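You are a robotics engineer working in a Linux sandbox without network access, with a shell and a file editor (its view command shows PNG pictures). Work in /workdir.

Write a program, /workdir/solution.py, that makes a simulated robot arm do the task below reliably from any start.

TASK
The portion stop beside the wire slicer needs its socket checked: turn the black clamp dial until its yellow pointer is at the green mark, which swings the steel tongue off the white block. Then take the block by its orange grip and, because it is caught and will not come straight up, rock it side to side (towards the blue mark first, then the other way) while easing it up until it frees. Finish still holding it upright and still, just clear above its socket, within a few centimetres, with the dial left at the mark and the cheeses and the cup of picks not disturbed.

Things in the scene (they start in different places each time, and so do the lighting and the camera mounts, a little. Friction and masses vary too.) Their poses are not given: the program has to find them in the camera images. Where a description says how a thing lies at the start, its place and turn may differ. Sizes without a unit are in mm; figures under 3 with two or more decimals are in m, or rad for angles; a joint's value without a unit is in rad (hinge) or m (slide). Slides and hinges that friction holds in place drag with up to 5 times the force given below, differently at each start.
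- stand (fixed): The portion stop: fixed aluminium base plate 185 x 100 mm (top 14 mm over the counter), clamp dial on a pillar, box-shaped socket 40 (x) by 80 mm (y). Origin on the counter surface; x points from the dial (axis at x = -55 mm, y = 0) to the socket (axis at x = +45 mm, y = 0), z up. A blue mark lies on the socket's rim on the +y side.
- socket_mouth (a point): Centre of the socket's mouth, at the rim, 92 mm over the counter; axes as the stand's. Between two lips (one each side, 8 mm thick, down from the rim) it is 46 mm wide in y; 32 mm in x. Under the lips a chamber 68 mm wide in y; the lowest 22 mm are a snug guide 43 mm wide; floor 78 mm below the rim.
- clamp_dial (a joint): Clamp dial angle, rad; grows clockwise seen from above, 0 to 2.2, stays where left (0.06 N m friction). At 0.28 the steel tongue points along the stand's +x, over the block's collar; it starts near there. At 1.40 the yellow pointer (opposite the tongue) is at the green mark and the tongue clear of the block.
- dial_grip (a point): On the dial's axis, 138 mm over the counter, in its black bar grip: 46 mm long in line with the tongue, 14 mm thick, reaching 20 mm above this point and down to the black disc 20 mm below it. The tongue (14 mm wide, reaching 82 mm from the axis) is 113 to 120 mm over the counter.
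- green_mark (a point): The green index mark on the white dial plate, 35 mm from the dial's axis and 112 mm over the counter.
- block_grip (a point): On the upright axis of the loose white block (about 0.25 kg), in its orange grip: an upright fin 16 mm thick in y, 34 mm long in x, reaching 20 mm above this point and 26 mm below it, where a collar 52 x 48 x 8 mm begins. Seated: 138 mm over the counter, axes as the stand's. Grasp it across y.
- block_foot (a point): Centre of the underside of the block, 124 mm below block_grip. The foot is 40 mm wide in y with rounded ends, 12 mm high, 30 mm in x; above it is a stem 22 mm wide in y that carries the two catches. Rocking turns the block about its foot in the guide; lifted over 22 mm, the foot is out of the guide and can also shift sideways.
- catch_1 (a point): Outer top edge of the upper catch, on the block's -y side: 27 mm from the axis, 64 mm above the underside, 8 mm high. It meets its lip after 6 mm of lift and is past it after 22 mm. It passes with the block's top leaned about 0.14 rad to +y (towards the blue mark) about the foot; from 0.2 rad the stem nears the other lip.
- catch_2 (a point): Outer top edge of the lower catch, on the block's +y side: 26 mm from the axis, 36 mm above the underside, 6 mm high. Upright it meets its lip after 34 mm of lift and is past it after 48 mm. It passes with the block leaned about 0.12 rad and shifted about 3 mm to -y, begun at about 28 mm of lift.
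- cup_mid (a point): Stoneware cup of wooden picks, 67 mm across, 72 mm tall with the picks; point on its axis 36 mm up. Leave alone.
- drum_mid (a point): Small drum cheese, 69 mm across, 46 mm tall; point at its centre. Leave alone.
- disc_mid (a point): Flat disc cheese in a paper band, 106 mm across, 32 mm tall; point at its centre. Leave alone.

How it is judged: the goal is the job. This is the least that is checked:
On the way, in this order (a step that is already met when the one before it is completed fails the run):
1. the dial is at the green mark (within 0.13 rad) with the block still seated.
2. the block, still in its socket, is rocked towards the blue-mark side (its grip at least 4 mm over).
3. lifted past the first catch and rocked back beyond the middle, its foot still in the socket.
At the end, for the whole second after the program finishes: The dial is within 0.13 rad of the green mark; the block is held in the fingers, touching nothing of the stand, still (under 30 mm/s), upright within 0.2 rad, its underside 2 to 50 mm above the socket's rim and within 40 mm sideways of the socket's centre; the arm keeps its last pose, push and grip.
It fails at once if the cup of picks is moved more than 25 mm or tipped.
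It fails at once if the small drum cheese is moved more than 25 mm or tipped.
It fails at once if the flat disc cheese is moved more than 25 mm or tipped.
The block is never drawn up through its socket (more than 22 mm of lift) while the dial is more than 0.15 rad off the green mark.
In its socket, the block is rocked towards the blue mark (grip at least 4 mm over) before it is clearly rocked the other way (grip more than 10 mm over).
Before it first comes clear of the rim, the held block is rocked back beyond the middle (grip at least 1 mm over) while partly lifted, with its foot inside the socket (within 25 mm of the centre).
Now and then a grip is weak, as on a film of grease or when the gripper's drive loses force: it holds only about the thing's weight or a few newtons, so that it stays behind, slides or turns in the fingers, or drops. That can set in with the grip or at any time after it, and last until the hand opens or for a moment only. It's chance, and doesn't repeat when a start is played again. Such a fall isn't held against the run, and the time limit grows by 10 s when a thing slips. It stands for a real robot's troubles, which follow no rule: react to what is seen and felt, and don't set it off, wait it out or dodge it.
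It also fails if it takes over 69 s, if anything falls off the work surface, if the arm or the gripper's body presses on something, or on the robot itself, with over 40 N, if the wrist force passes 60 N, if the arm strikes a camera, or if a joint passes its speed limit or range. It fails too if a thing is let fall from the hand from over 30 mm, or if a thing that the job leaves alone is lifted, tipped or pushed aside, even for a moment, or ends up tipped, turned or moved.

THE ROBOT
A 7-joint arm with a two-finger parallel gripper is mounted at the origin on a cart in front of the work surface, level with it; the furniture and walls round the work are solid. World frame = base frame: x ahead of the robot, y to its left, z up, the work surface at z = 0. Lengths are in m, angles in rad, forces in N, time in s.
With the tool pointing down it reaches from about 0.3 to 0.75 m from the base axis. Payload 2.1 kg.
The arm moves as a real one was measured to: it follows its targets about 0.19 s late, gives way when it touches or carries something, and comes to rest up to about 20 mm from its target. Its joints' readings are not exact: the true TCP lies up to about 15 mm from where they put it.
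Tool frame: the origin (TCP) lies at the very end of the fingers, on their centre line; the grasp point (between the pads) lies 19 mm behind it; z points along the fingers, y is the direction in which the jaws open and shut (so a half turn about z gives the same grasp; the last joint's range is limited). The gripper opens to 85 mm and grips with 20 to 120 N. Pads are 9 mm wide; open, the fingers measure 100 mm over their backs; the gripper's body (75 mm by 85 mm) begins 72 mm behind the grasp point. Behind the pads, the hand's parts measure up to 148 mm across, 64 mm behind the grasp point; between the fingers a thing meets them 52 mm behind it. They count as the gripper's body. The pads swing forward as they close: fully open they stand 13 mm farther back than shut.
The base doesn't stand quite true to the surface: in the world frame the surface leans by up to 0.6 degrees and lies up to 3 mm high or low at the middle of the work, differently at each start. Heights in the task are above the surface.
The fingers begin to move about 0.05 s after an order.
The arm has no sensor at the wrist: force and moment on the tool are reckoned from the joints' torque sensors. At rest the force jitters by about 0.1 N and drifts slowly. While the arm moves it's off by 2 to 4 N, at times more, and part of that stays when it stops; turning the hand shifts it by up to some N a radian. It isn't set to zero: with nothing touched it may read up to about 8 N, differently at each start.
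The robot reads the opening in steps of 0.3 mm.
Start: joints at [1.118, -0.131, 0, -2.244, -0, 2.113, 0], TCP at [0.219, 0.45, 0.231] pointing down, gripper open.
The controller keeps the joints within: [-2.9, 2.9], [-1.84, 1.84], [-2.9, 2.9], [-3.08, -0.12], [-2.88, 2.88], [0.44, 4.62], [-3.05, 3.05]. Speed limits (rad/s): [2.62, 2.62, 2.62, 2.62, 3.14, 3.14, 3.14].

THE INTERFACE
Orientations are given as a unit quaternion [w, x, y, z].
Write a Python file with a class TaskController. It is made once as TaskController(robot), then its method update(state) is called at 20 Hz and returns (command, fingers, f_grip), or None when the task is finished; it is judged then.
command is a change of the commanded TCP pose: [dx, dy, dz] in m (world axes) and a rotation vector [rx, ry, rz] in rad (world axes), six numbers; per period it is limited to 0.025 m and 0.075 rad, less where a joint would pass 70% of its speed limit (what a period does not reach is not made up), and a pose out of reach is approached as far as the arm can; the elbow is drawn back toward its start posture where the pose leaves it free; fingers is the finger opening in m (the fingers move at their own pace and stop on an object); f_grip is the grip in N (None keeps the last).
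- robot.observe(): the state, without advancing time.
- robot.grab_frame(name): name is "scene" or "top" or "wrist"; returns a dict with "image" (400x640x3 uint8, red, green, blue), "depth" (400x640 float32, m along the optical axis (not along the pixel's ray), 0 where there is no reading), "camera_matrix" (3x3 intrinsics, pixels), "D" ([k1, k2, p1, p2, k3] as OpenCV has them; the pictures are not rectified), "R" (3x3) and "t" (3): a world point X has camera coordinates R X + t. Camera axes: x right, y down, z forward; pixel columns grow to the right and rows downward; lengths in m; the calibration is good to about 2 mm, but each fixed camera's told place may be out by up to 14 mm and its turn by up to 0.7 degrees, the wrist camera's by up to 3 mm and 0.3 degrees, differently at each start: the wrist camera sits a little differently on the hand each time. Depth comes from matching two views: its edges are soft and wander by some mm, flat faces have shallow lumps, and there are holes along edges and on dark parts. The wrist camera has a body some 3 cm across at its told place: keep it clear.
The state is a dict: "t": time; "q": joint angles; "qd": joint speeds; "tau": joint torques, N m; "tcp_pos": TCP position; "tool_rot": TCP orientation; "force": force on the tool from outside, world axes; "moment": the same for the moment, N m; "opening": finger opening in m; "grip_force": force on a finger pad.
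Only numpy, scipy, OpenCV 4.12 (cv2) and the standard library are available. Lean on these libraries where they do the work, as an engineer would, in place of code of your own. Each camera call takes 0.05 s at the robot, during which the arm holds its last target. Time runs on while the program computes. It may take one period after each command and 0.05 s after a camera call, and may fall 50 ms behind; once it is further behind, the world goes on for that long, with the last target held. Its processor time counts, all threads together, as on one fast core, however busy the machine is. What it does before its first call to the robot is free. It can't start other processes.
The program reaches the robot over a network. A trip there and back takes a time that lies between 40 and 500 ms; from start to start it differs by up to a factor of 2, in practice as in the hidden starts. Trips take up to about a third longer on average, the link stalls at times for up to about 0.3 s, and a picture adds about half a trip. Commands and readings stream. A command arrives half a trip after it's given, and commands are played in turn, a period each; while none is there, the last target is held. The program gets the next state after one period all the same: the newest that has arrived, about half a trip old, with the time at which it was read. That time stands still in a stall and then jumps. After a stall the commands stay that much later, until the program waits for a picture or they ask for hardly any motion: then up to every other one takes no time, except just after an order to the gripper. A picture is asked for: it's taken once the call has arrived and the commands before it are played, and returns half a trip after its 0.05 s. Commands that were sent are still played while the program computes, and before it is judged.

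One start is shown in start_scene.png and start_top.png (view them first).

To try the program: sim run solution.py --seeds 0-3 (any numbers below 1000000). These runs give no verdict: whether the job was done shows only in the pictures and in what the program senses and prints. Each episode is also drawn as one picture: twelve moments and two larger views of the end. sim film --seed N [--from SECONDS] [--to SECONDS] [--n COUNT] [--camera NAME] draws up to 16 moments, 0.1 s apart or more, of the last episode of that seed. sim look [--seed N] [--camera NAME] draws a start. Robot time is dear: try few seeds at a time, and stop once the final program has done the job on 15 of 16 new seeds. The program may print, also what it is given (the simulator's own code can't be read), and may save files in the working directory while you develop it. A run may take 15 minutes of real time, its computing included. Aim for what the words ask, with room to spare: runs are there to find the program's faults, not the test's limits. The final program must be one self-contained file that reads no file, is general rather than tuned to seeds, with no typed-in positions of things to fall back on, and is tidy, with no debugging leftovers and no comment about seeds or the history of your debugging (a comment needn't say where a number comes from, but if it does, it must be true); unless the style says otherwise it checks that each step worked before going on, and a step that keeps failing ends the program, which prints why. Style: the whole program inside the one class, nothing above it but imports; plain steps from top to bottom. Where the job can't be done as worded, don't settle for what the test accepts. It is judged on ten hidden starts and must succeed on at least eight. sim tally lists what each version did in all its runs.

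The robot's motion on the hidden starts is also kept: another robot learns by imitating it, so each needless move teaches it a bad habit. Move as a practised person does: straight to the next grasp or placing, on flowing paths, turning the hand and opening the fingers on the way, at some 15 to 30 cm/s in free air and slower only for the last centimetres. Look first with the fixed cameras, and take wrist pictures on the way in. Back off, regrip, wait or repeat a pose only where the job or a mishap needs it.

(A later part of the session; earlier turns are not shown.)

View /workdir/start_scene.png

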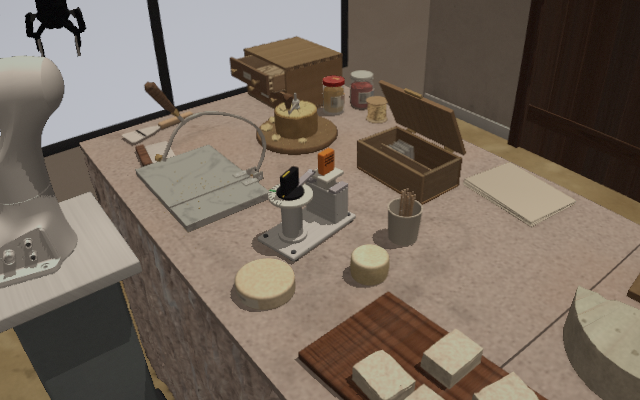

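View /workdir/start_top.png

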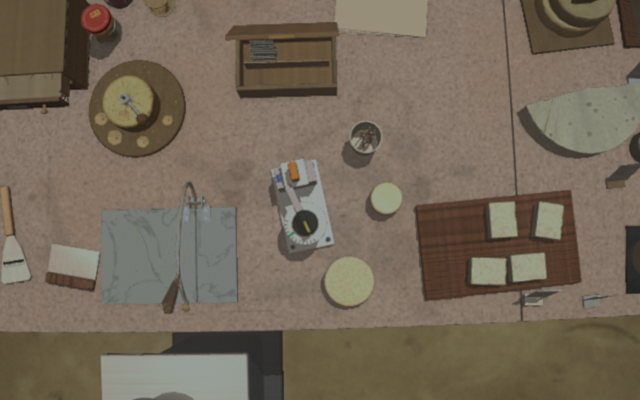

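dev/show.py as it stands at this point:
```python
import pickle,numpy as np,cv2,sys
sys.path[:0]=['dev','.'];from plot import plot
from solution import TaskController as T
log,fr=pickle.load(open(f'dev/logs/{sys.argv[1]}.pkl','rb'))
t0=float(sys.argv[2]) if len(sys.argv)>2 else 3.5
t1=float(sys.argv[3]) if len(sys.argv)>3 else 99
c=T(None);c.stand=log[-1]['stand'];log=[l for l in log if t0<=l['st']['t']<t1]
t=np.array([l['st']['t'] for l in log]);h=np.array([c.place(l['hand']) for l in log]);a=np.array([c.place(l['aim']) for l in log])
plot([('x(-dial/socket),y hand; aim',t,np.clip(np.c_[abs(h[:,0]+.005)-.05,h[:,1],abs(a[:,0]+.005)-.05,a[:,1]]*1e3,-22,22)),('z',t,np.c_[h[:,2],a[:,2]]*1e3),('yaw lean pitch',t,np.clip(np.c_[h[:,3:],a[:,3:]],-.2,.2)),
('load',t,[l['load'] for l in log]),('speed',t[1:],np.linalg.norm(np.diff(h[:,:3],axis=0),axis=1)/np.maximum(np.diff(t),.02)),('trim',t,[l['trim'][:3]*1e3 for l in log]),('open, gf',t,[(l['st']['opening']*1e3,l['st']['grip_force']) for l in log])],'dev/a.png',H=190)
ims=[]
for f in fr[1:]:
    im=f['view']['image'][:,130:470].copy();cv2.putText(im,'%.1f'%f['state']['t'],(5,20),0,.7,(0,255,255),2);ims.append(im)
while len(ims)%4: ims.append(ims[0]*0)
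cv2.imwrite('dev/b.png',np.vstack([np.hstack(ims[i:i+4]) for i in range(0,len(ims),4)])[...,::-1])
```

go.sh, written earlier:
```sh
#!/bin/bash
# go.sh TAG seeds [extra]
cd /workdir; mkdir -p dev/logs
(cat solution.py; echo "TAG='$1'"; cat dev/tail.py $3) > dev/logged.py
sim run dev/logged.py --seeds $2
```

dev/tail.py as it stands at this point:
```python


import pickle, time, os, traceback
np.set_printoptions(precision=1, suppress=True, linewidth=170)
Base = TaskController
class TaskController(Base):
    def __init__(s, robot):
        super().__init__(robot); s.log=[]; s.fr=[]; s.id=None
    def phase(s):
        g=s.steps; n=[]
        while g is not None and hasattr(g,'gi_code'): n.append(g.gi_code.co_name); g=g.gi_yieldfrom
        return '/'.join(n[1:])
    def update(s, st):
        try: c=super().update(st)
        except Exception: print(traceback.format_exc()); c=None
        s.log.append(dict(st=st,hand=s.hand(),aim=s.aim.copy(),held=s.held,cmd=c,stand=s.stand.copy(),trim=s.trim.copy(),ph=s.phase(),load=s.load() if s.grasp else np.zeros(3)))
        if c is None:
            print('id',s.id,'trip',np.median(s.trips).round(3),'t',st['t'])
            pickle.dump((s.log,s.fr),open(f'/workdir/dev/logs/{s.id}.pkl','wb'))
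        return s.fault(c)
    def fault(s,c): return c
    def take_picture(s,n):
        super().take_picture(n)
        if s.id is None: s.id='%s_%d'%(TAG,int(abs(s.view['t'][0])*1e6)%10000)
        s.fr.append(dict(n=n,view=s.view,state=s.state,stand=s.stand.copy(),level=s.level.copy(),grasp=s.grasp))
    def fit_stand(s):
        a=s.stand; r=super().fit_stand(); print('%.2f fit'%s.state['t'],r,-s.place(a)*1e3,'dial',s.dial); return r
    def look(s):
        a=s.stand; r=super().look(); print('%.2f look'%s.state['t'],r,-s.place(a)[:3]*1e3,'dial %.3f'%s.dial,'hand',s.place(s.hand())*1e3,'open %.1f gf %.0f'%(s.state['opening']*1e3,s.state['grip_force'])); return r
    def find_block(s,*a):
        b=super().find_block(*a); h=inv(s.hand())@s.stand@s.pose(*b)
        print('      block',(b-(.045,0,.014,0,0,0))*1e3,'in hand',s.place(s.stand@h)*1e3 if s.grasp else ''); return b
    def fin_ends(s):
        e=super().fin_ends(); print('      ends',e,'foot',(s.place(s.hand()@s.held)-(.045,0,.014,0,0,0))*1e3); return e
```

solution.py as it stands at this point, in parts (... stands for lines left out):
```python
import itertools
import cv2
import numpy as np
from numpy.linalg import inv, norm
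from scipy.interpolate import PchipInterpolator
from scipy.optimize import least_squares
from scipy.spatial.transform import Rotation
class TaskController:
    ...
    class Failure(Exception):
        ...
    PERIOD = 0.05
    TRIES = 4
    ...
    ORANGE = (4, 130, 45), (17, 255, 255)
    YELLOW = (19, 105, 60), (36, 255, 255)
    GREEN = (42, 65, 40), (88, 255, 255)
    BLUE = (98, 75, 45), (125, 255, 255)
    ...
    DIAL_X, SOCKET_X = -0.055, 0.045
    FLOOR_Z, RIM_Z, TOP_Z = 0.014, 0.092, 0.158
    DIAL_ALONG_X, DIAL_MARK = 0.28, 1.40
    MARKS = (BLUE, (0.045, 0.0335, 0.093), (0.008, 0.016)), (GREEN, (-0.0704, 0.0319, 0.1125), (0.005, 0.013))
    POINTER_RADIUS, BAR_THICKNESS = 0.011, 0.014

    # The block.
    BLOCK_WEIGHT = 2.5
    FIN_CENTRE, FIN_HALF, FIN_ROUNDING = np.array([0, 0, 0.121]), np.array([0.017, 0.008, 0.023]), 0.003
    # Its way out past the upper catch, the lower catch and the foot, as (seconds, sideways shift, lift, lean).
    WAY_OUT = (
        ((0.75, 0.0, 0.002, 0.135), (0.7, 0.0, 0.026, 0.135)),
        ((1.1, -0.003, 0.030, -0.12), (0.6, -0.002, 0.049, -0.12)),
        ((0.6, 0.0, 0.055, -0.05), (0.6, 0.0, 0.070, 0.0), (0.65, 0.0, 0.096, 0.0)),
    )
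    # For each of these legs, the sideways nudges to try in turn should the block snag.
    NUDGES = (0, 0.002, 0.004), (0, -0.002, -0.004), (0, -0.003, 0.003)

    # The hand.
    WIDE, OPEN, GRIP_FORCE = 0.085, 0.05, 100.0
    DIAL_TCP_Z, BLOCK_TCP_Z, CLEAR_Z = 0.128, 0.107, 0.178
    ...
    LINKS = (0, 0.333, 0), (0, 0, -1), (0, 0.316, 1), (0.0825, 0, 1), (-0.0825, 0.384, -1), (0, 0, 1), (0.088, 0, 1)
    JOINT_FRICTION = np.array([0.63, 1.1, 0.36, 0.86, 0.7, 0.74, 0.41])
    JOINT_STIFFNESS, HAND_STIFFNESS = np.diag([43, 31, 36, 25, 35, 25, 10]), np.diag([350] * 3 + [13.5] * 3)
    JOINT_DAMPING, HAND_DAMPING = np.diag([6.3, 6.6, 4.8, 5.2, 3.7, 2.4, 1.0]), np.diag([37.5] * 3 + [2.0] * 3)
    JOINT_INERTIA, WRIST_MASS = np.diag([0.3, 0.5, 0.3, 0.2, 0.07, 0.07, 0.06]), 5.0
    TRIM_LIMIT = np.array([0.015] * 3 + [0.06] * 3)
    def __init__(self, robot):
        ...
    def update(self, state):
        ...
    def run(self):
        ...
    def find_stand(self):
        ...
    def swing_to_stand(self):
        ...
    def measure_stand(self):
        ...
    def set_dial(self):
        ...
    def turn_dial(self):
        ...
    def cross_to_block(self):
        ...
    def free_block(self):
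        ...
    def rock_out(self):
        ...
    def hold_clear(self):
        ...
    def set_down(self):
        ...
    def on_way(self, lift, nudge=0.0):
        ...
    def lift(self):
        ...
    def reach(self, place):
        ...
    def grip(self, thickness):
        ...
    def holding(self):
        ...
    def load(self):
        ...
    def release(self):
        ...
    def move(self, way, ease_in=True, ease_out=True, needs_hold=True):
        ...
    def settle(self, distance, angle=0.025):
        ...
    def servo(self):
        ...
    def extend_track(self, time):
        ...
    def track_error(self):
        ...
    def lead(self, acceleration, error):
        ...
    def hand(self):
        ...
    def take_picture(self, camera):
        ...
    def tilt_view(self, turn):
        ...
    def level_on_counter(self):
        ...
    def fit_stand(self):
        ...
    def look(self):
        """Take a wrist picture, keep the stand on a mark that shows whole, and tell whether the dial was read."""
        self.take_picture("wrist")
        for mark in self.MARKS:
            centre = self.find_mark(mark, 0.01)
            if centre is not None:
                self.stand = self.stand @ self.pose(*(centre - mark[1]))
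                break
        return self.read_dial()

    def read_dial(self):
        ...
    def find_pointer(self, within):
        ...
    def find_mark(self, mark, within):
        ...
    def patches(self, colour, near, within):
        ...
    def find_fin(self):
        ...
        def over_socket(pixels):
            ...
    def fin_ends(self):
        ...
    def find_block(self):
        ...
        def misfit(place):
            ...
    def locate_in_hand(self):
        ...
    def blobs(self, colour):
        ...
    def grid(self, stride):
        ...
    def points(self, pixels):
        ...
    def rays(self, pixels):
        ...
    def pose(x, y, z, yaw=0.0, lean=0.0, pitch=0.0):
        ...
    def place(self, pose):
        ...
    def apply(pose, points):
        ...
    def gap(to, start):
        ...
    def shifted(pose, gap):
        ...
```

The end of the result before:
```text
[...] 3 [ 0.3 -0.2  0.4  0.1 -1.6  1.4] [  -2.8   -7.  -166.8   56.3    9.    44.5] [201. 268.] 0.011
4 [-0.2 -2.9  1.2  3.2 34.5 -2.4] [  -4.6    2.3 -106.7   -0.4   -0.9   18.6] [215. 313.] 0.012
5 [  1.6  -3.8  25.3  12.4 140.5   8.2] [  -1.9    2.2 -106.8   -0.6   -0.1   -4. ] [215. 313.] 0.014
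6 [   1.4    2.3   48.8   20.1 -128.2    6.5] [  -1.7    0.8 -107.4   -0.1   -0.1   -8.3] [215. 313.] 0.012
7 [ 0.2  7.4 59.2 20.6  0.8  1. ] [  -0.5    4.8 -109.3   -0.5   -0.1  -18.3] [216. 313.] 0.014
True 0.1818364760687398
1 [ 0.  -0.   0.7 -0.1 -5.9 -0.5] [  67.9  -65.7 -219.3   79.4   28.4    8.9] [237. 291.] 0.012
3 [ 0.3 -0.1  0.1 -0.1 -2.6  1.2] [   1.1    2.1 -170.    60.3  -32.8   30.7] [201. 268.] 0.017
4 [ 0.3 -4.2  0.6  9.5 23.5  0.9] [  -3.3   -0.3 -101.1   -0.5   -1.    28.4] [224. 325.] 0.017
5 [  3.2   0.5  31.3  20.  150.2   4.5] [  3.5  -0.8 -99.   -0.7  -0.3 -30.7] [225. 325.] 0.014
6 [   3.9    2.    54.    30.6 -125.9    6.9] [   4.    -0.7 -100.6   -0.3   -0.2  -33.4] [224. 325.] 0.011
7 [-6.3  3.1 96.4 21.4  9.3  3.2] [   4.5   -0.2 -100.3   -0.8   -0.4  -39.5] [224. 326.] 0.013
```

```bash
cd /workdir; python3 - <<'E'
s=open('solution.py').read()
s=s.replace("((1.1, -0.003, 0.030, -0.12), (0.6, -0.002, 0.049, -0.12))","((1.1, -0.004, 0.030, -0.12), (0.6, -0.003, 0.049, -0.12))")
s=s.replace("""                self.stand = self.stand @ self.pose(*(centre - mark[1]))
""","""                trust = 1.0 if self.held is None else 0.6  # a leaning hand sees the stand slightly displaced
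                self.stand = self.stand @ self.pose(*trust * (centre - mark[1]))
""")
open('solution.py','w').write(s)
s=open('dev/tail.py').read()
s=s.replace("'trip',np.median(s.trips).round(3)","'delay',round(s.delay,3)")
open('dev/tail.py','w').write(s)
E
dev/go.sh b 0-3; python3 dev/show.py b_4316 0
```

View /workdir/dev/a.png

```text
seed 0: ran (17.14 s, 0.07 s of it while the program computed)
  peaks (forces smoothed over 0.04 s; joint_speed as a share of its limit): {'wrist_N': 8.75, 'joint_speed': 0.43}
  printed:
    3.38 fit True [  4.7  -4.2   8.3 -16.2   0.   -0. ] dial 0.2548528417459791
    6.82 look True [-0.4 -0.9 -0.8] dial 1.384 hand [  -55.6    -4.1   127.3 -1120.     17.7     4.6] open 10.9 gf 102
    8.54 look True [-0.7 -0.2  1.7] dial 1.403 hand [ 46.9   0.2 173.3 -10.4  -7.5 -16.8] open 50.0 gf 0
          block [ 0.1 -0.1  0.4 -0.  -2.7 -0.2] in hand 
    9.98 look True [ 0.4  1.2 -0.3] dial 1.395 hand [ 44.8  -0.8 121.   -1.9  -6.3  -5.4] open 13.3 gf 98
          block [-0.2  1.4  1.  -2.1 -5.5 -1.7] in hand [  -0.6    1.6 -106.    -0.2    0.8    3.7]
          ends [219. 318.] foot [-0.2  1.4  1.  -2.1 -5.5 -1.7]
    11.62 look True [0.3 0.9 0.9] dial 1.393 hand [ 45.4  10.4 146.7  -4.  134.5  -7.7] open 13.3 gf 98
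          ends [219. 318.] foot [  0.6  -2.2  27.5  -4.2 135.3  -4. ]
    13.51 look True [-0.8 -1.8 -1. ] dial 1.400 hand [  46.   -14.8  169.2    2.6 -123.3   -4.1] open 13.3 gf 98
          ends [219. 317.] foot [   0.8   -0.2   50.2    2.4 -122.4   -0.3]
    15.54 look True [-0.1 -0.7  0.2] dial 1.404 hand [ 45.2  -0.1 216.3   2.   -4.5  -4.3] open 13.3 gf 98
          ends [219. 318.] foot [ 0.1  2.  96.3  1.8 -3.6 -0.6]
          block [  2.9   2.4  94.3   1.9  -4.2 -23. ] in hand [   2.3    2.  -108.    -0.1    0.2  -18.6]
          ends [219. 318.] foot [  2.9   2.4  94.3   1.9  -4.2 -23. ]
    15.72 look True [ 0.  -0.4  0.1] dial 1.401 hand [ 44.9   0.3 216.4   2.   -4.5  -3.5] open 13.3 gf 98
          ends [219. 318.] foot [  2.5   2.8  94.3   1.9  -4.3 -22.1]
          block [  2.1   2.8  96.4   1.9  -4.3 -20.3] in hand [   1.9    1.9 -106.    -0.1    0.2  -16.8]
    Done: the dial is at the mark and the block is held above its socket.
    id b_4316 delay 0.142 t 15.3583
seed 1: ran (18.79 s, 0.06 s of it while the program computed)
  peaks (forces smoothed over 0.04 s; joint_speed as a share of its limit): {'wrist_N': 9.06, 'joint_speed': 0.39}
  printed:
    3.28 fit True [  7.  -31.    5.2  82.    0.   -0. ] dial 0.17800784742260717
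    6.61 look True [-3.1  1.1 -0.2] dial 1.363 hand [  -52.8    -2.4   125.  -1107.7     5.1    12. ] open 10.9 gf 103
    8.23 look True [ 1.8 -1.4  0.4] dial 1.380 hand [ 43.5   1.2 175.5 -12.2   6.2 -12.6] open 50.0 gf 0
          block [ 0.3 -0.1 -0.1 -0.1 -2.7  1. ] in hand 
    9.52 look True [ 0.6  0.7 -0.1] dial 1.381 hand [ 44.9  -1.  119.    1.   -1.   -3.2] open 13.3 gf 98
          block [ 0.1 -1.5  0.2  0.7 -1.8 -0.4] in hand [  -0.1   -0.7 -104.8   -0.3   -0.7    2.8]
          ends [222. 320.] foot [ 0.1 -1.5  0.2  0.7 -1.8 -0.4]
    9.69 look True [-0. -0.  0.] dial 1.381 hand [ 44.6  -0.8 119.    0.7  -1.7  -2.5] open 15.8 gf 14
    The block has slipped.
          block [ 0.1 -1.1  0.2  0.6 -2.2 -0.3] in hand [   0.2   -0.5 -104.8   -0.1   -0.6    2.3]
    The block is not free yet.
    10.62 look True [-0.  -0.1  0.2] dial 1.381 hand [ 45.3   0.  120.7  -1.1   1.   -4.5] open 46.7 gf 0
          block [ 0.1 -0.2 -0.1 -0.  -7.  -0.4] in hand 
    11.90 look True [ 0.   0.1 -0.2] dial 1.380 hand [ 45.   -0.9 120.2  -1.2  -5.2  -2. ] open 13.3 gf 98
          block [ 0.1 -1.1  0.2 -1.4 -5.8 -0.7] in hand [  -0.1   -0.8 -105.9   -0.2   -0.6    1.3]
          ends [221. 318.] foot [ 0.1 -1.1  0.2 -1.4 -5.8 -0.7]
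    13.47 look True [1.  1.1 0.9] dial 1.375 hand [ 44.7  13.  143.6  -1.  135.8  -4.7] open 13.3 gf 98
          ends [221. 318.] foot [  0.1  -2.1  24.7  -1.2 135.2  -3.4]
    15.31 look True [-1.7 -1.4 -1. ] dial 1.390 hand [  44.8  -13.   168.9    3.8 -119.8   -0.6] open 13.3 gf 98
          ends [220. 318.] foot [  -0.2   -1.1   49.6    3.6 -120.4    0.7]
    17.28 look True [-0.1 -0.5  0.5] dial 1.381 hand [ 45.1   1.3 215.6  -0.9  -0.1  -3.1] open 13.3 gf 98
          ends [221. 319.] foot [ 0.4  0.5 95.7 -1.1 -0.7 -1.8]
          block [  5.5   0.   94.2  -1.3  -0.1 -39.8] in hand [   5.    -1.3 -107.5   -0.4   -0.   -36.7]
          ends [221. 319.] foot [  5.5   0.   94.2  -1.3  -0.1 -39.8]
    17.41 look True [-0.1 -0.2  0.2] dial 1.385 hand [ 45.    1.7 216.   -0.9  -0.5  -2.7] open 13.3 gf 98
          ends [221. 319.] foot [  5.2   0.5  94.5  -1.3  -0.5 -39.5]
          block [  3.8   0.5  96.4  -1.4  -0.5 -29.4] in hand [   3.6   -1.3 -105.6   -0.4   -0.   -26.6]
    Done: the dial is at the mark and the block is held above its socket.
    id b_4772 delay 0.1 t 17.1583
seed 2: ran (17.0 s)
  peaks (forces smoothed over 0.04 s; joint_speed as a share of its limit): {'wrist_N': 6.77, 'joint_speed': 0.41}
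  printed:
    3.45 fit True [ -1.6  -6.6   3.7 -94.9   0.   -0. ] dial 0.1473941283400969
    6.87 look True [-0.  -0.6 -0.5] dial 1.377 hand [  -55.7    -3.    125.7 -1113.     11.9     3.8] open 10.9 gf 103
    8.58 look True [-0.5  0.3  1.2] dial 1.382 hand [ 46.3  -2.1 173.3 -11.2  -6.1 -11.5] open 50.0 gf 0
          block [ 0.3 -0.2  0.2 -0.  -1.7  0.6] in hand 
    10.00 look True [ 0.2  1.5 -0.2] dial 1.385 hand [ 45.1  -1.1 119.1  -0.4  -5.6  -2.4] open 13.3 gf 98
          block [ 0.   0.8  0.6 -0.6 -4.9 -0.6] in hand [  -0.3    1.3 -104.6   -0.2    0.7    1.9]
          ends [221. 319.] foot [ 0.   0.8  0.6 -0.6 -4.9 -0.6]
    11.62 look True [0.5 0.8 1. ] dial 1.382 hand [ 45.4  10.2 144.4  -1.3 135.2  -6.2] open 13.3 gf 98
          ends [221. 319.] foot [  0.7  -2.7  26.6  -1.5 135.9  -4.4]
    13.48 look True [-1.3 -1.8 -1. ] dial 1.390 hand [  46.1  -14.5  167.7    1.4 -123.    -2.4] open 13.3 gf 98
          ends [221. 319.] foot [   1.    -0.4   50.1    1.2 -122.3   -0.5]
    15.50 look True [ 0.1 -0.8  0.1] dial 1.389 hand [ 45.   -0.2 214.9   2.   -3.7  -3. ] open 13.3 gf 98
          ends [221. 319.] foot [-0.1  1.4 96.3  1.7 -3.  -1.1]
          block [  4.6   1.6  94.5   1.8  -3.5 -38.4] in hand [   4.3    1.4 -106.4   -0.2    0.1  -35.4]
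          ends [221. 319.] foot [  4.6   1.6  94.5   1.8  -3.5 -38.4]
    15.67 look True [-0.  -0.3  0.1] dial 1.385 hand [ 44.7   0.2 215.    2.   -3.9  -2.1] open 13.3 gf 98
          ends [221. 319.] foot [  4.2   2.   94.6   1.8  -3.7 -37.6]
          block [  3.2   2.1  96.6   1.8  -3.7 -29.4] in hand [   3.3    1.5 -104.4   -0.1    0.2  -27.3]
    Done: the dial is at the mark and the block is held above its socket.
    id b_1082 delay 0.133 t 15.3333
seed 3: ran (17.57 s)
  peaks (forces smoothed over 0.04 s; joint_speed as a share of its limit): {'wrist_N': 7.77, 'joint_speed': 0.39}
  printed:
    3.69 fit True [ -2.7   0.2   3.9 -28.6   0.   -0. ] dial 0.18108973785532112
    7.19 look True [ 0.6  4.8 -1.4] dial 1.384 hand [  -54.5    -3.4   127.8 -1105.2    -0.8    -6.4] open 10.6 gf 101
    8.93 look True [-0.9 -3.5  0.7] dial 1.390 hand [ 45.5   0.6 174.2  -8.9  -3.6   5. ] open 50.0 gf 0
          block [ 0.  -0.3  1.5  0.2 16.  -1. ] in hand 
    10.43 look False [0.4 3.3 0.1] dial 1.390 hand [ 45.7  -2.3 120.7  -1.2  16.3  -1.6] open 13.3 gf 98
          block [ 0.2 -2.7  2.6 -1.3 15.7 -0.3] in hand [  -0.7    1.3 -104.1   -0.1   -0.6    1.3]
          ends [221. 319.] foot [ 0.2 -2.7  2.6 -1.3 15.7 -0.3]
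    12.08 look True [1.  0.5 0.8] dial 1.389 hand [ 44.5  11.1 144.8  -3.  138.2  -2.8] open 13.3 gf 98
          ends [221. 319.] foot [ -0.9  -2.   27.5  -3.1 137.6  -1.5]
    13.97 look True [-1.6 -2.6 -1.3] dial 1.388 hand [  44.8  -13.7  166.2    2.1 -121.5    1.5] open 13.3 gf 98
          ends [221. 320.] foot [  -1.1    0.1   49.1    2.  -122.2    2.9]
    16.02 look True [-0.2 -2.2  0.3] dial 1.388 hand [ 47.1   0.1 215.1   1.3   1.3  -6.6] open 13.3 gf 98
          ends [221.  320.4] foot [ 2.1  1.3 97.   1.2  0.7 -5.2]
          block [  8.1   0.7  95.9   1.    1.5 -50.4] in hand [   5.3    0.7 -105.3   -0.3    0.1  -43.9]
          ends [221.  320.4] foot [  8.1   0.7  95.9   1.    1.5 -50.4]
    16.22 look True [-0.1 -0.9  0.3] dial 1.392 hand [ 46.7   1.4 215.    1.3   0.5  -5.3] open 13.3 gf 98
          ends [221. 320.] foot [  7.6   2.1  95.8   1.1   0.6 -49.2]
          block [  6.8   2.2  97.5   1.1   0.6 -44.3] in hand [   4.5    0.9 -103.6   -0.3    0.1  -39. ]
    Done: the dial is at the mark and the block is held above its socket.
    id b_9728 delay 0.142 t 15.825
seed 0 drawn, picture: /workdir/pics/film_12_0.png
seed 1 drawn, picture: /workdir/pics/film_12_1.png
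seed 2 drawn, picture: /workdir/pics/film_12_2.png
seed 3 drawn, picture: /workdir/pics/film_12_3.png
4 run
```

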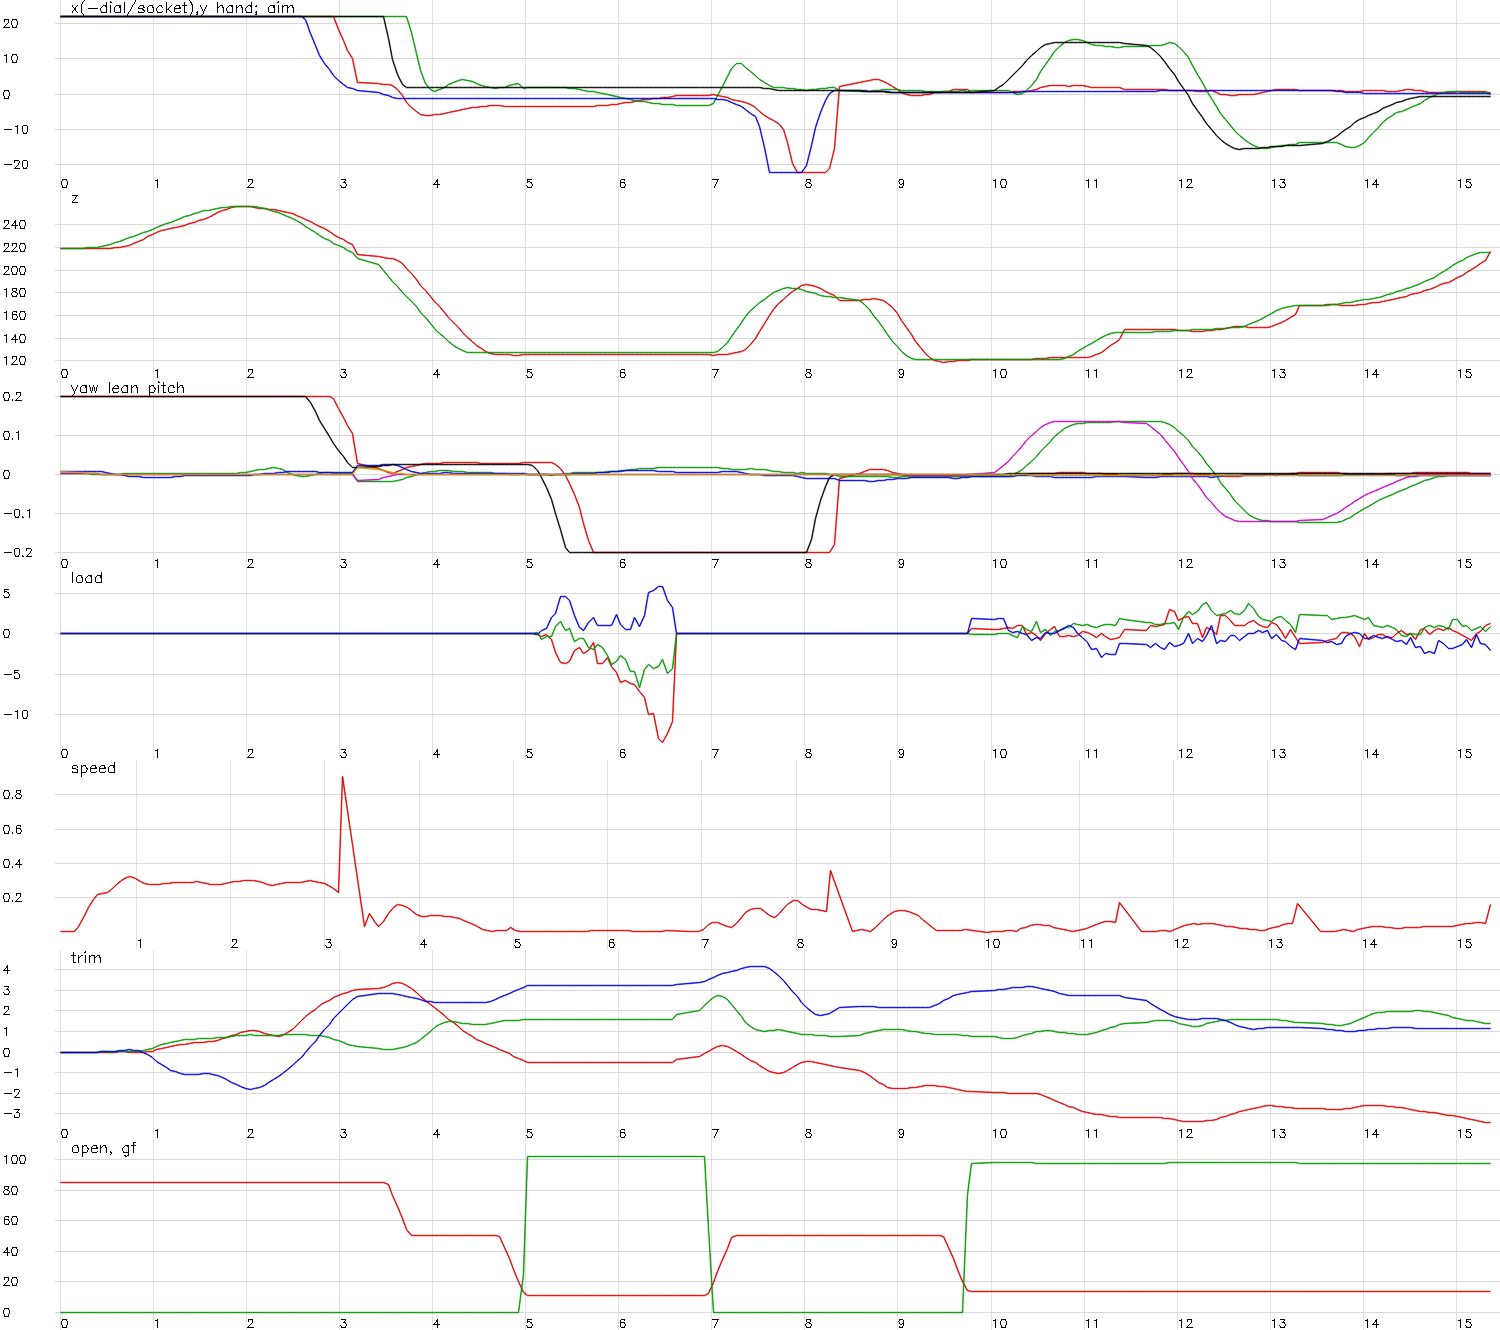

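```bash
cd /workdir; cat > dev/drift.py <<'E'
import pickle,numpy as np,sys,glob,time
sys.path[:0]=['.']
from solution import TaskController as T
from scipy.spatial.transform import Rotation as Rot
np.set_printoptions(precision=1,suppress=True,linewidth=190)
for n in sys.argv[1:]:
    log,fr=pickle.load(open(f'dev/logs/{n}.pkl','rb'))
    print(n,'level',Rot.from_matrix(fr[-1]['level']).as_rotvec()*1e3)
    for i,f in enumerate(fr):
        if not i:continue
        c=T(None);c.view=f['view'];c.state=f['state'];c.stand=fr[2]['stand'];c.level=fr[-1]['level'];c.aim=np.eye(4);c.target=np.eye(4)
        o=[c.find_mark(m,.012) for m in c.MARKS];o=[None if a is None else (a-m[1])*1e3 for a,m in zip(o,c.MARKS)]
        h=c.place(c.hand())*1e3;c.level=np.eye(3);c.level_on_counter()
        print(i,h[[0,2,3,4]].round(),*o,'tilt',Rot.from_matrix(c.level).as_rotvec()[:2]*1e3)
E
python3 dev/drift.py b_4316 b_4772 b_1082 b_9728; python3 dev/show.py b_9728;cp dev/b.png dev/d.png; python3 - <<'E'
import pickle
log,fr=pickle.load(open('/workdir/dev/logs/b_4772.pkl','rb'))
print([(round(l['st']['t'],2),round(l['st']['opening']*1e3,1),round(l['st']['grip_force'],1)) for l in log if 9.2<l['st']['t']<10.6])
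E
```

View /workdir/dev/d.png

```text
b_4316 level [27.  10.7  0. ]
1 [-60. 215.  26. -20.] [-0.1 -0.1 -0.3] [-0.3 -0.  -0.6] tilt [0. 0.]
2 [  -56.   126. -1120.    18.] [-0.4 -0.9 -0.8] [-0.5 -1.2 -0.2] tilt [-4.3 -5.7]
3 [ 46. 174. -10.  -7.] [-1.1 -1.1  0.9] [-1.1 -1.   0.6] tilt [ 3.  -3.3]
4 [ 44. 122.  -2.  -6.] [-0.7  0.1  0.6] [-0.9 -0.   0.6] tilt [ 2.2 -2.4]
5 [ 45. 148.  -4. 134.] [-0.3  1.6  2.1] [-0.2  0.8  0.7] tilt [1.1 0.4]
6 [  45.  170.    3. -123.] [-1.9 -2.  -0.1] None tilt [ 4.4 -6.1]
7 [ 44. 217.   2.  -4.] [-1.4 -1.9  0.8] [-1.2 -1.7  0.1] tilt [ 4.4 -3.4]
8 [ 44. 217.   2.  -4.] [-1.4 -2.1  0.9] [-1.2 -1.9 -0. ] tilt [ 4.9 -2.9]
b_4772 level [30.   3.9  0. ]
1 [-26. 220. -73. -23.] [-0.1 -0.1 -0.3] [-0.2 -0.  -0.3] tilt [ 0. -0.]
2 [  -56.   125. -1108.     5.] [-3.1  1.1 -0.2] [-2.5  0.2  0.2] tilt [ 0.7 -5. ]
3 [ 42. 176. -12.   6.] [-1.3 -0.3  0.1] [-1.1 -0.3  0. ] tilt [ 1.5 -1.5]
4 [ 44. 119.   1.  -1.] [-0.7  0.3  0. ] [-0.4 -0.2 -0.1] tilt [-0.8 -0. ]
5 [ 44. 119.   1.  -2.] [-0.8  0.3  0. ] [-0.5 -0.2 -0.2] tilt [-0.5 -0.3]
6 [ 45. 121.  -1.   1.] [-0.8  0.1  0.2] [-0.4 -0.2 -0.1] tilt [-0.5 -0.7]
7 [ 44. 120.  -1.  -5.] [-0.7  0.3  0. ] [-0.5 -0.3 -0.1] tilt [-0.3 -0.1]
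8 [ 45. 144.  -1. 136.] [1.  2.1 1.5] [1.3 1.  0.1] tilt [-2.9  2.9]
9 [  43.  169.    4. -120.] [-2.6 -1.1 -0.8] None tilt [ 3.8 -4.7]
10 [ 44. 216.  -1.  -0.] [-1.6 -0.9  0.7] [-1.4 -0.5 -0. ] tilt [ 2.9 -2. ]
11 [ 43. 216.  -1.  -0.] [-1.6 -0.9  0.6] [-1.4 -0.6 -0.1] tilt [ 3.2 -1.8]
b_1082 level [18.9 10.1  0. ]
1 [-40. 218. 107.   0.] [-0.2 -0.1  0. ] [-0.  -0.1 -0.7] tilt [0. 0.]
2 [  -56.   125. -1113.    12.] [-0.  -0.6 -0.5] [-0.  -1.2 -0.6] tilt [ 0.3 -0.6]
3 [ 46. 174. -11.  -6.] [-0.6 -0.3  0.7] [-0.3 -0.6  0.2] tilt [ 3.3 -2.3]
4 [ 45. 120.  -0.  -6.] [-0.3  1.3  0.5] [-0.   0.8  0.5] tilt [ 1.9 -1.4]
5 [ 46. 146.  -1. 135.] [0.5 2.6 2.2] [0.9 1.5 0.5] tilt [0.7 2.8]
6 [  45.  168.    1. -123.] [-2.1 -0.9 -0.1] None tilt [ 4.3 -5.8]
7 [ 44. 216.   2.  -4.] [-1.1 -1.1  0.7] [-0.9 -1.1 -0.3] tilt [ 4.8 -2.9]
8 [ 44. 216.   2.  -4.] [-1.1 -1.   0.9] [-0.8 -1.2 -0. ] tilt [ 4.5 -3. ]
b_9728 level [-12.4  -1.3   0. ]
1 [-24. 219.  32.   9.] [ 0.2 -0.2  0.5] [-0.2 -1.1 -1.6] tilt [-0.1  0.1]
2 [  -54.   126. -1105.    -1.] [ 0.6  4.8 -1.4] [ 0.4  3.1 -2.7] tilt [40.8 14.7]
3 [ 45. 173.  -9.  -4.] [-0.3  1.2 -0.8] [-0.5  0.1 -2.7] tilt [44.1 17.8]
4 [ 46. 120.  -1.  16.] [ 0.1  4.6 -0.7] [-0.   3.1 -2.7] tilt [42.1 20.1]
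5 [ 46. 145.  -3. 138.] [1.7 5.5 0.7] [ 1.3  3.1 -2.3] tilt [40.3 22.7]
6 [  44.  165.    2. -122.] [-1.6  0.9 -2.1] None tilt [45.3 14.9]
7 [ 46. 214.   1.   1.] [-0.9 -1.1 -0.7] [-0.6 -2.1 -2.8] tilt [44.9 17.3]
8 [ 46. 214.   1.   0.] [-0.9 -1.2 -0.4] [-0.6 -1.9 -2.8] tilt [44.8 17.9]
[(9.23, 21.5, 0.0), (9.28, 14.5, 50.6), (9.33, 13.3, 97.8), (9.38, 13.3, 98.2), (9.57, 15.5, 20.2), (9.74, 15.5, 13.9), (9.79, 15.5, 13.5), (9.84, 13.0, 100.9), (9.89, 13.0, 100.9), (9.94, 13.0, 101.0), (9.99, 13.0, 101.0), (10.04, 13.0, 101.0), (10.09, 13.0, 101.0), (10.14, 13.0, 101.4), (10.19, 13.0, 101.4), (10.24, 13.0, 101.4), (10.29, 13.0, 101.3), (10.34, 13.0, 101.3), (10.39, 13.0, 101.3), (10.44, 19.1, 0.0), (10.49, 26.7, 0.0)]
```

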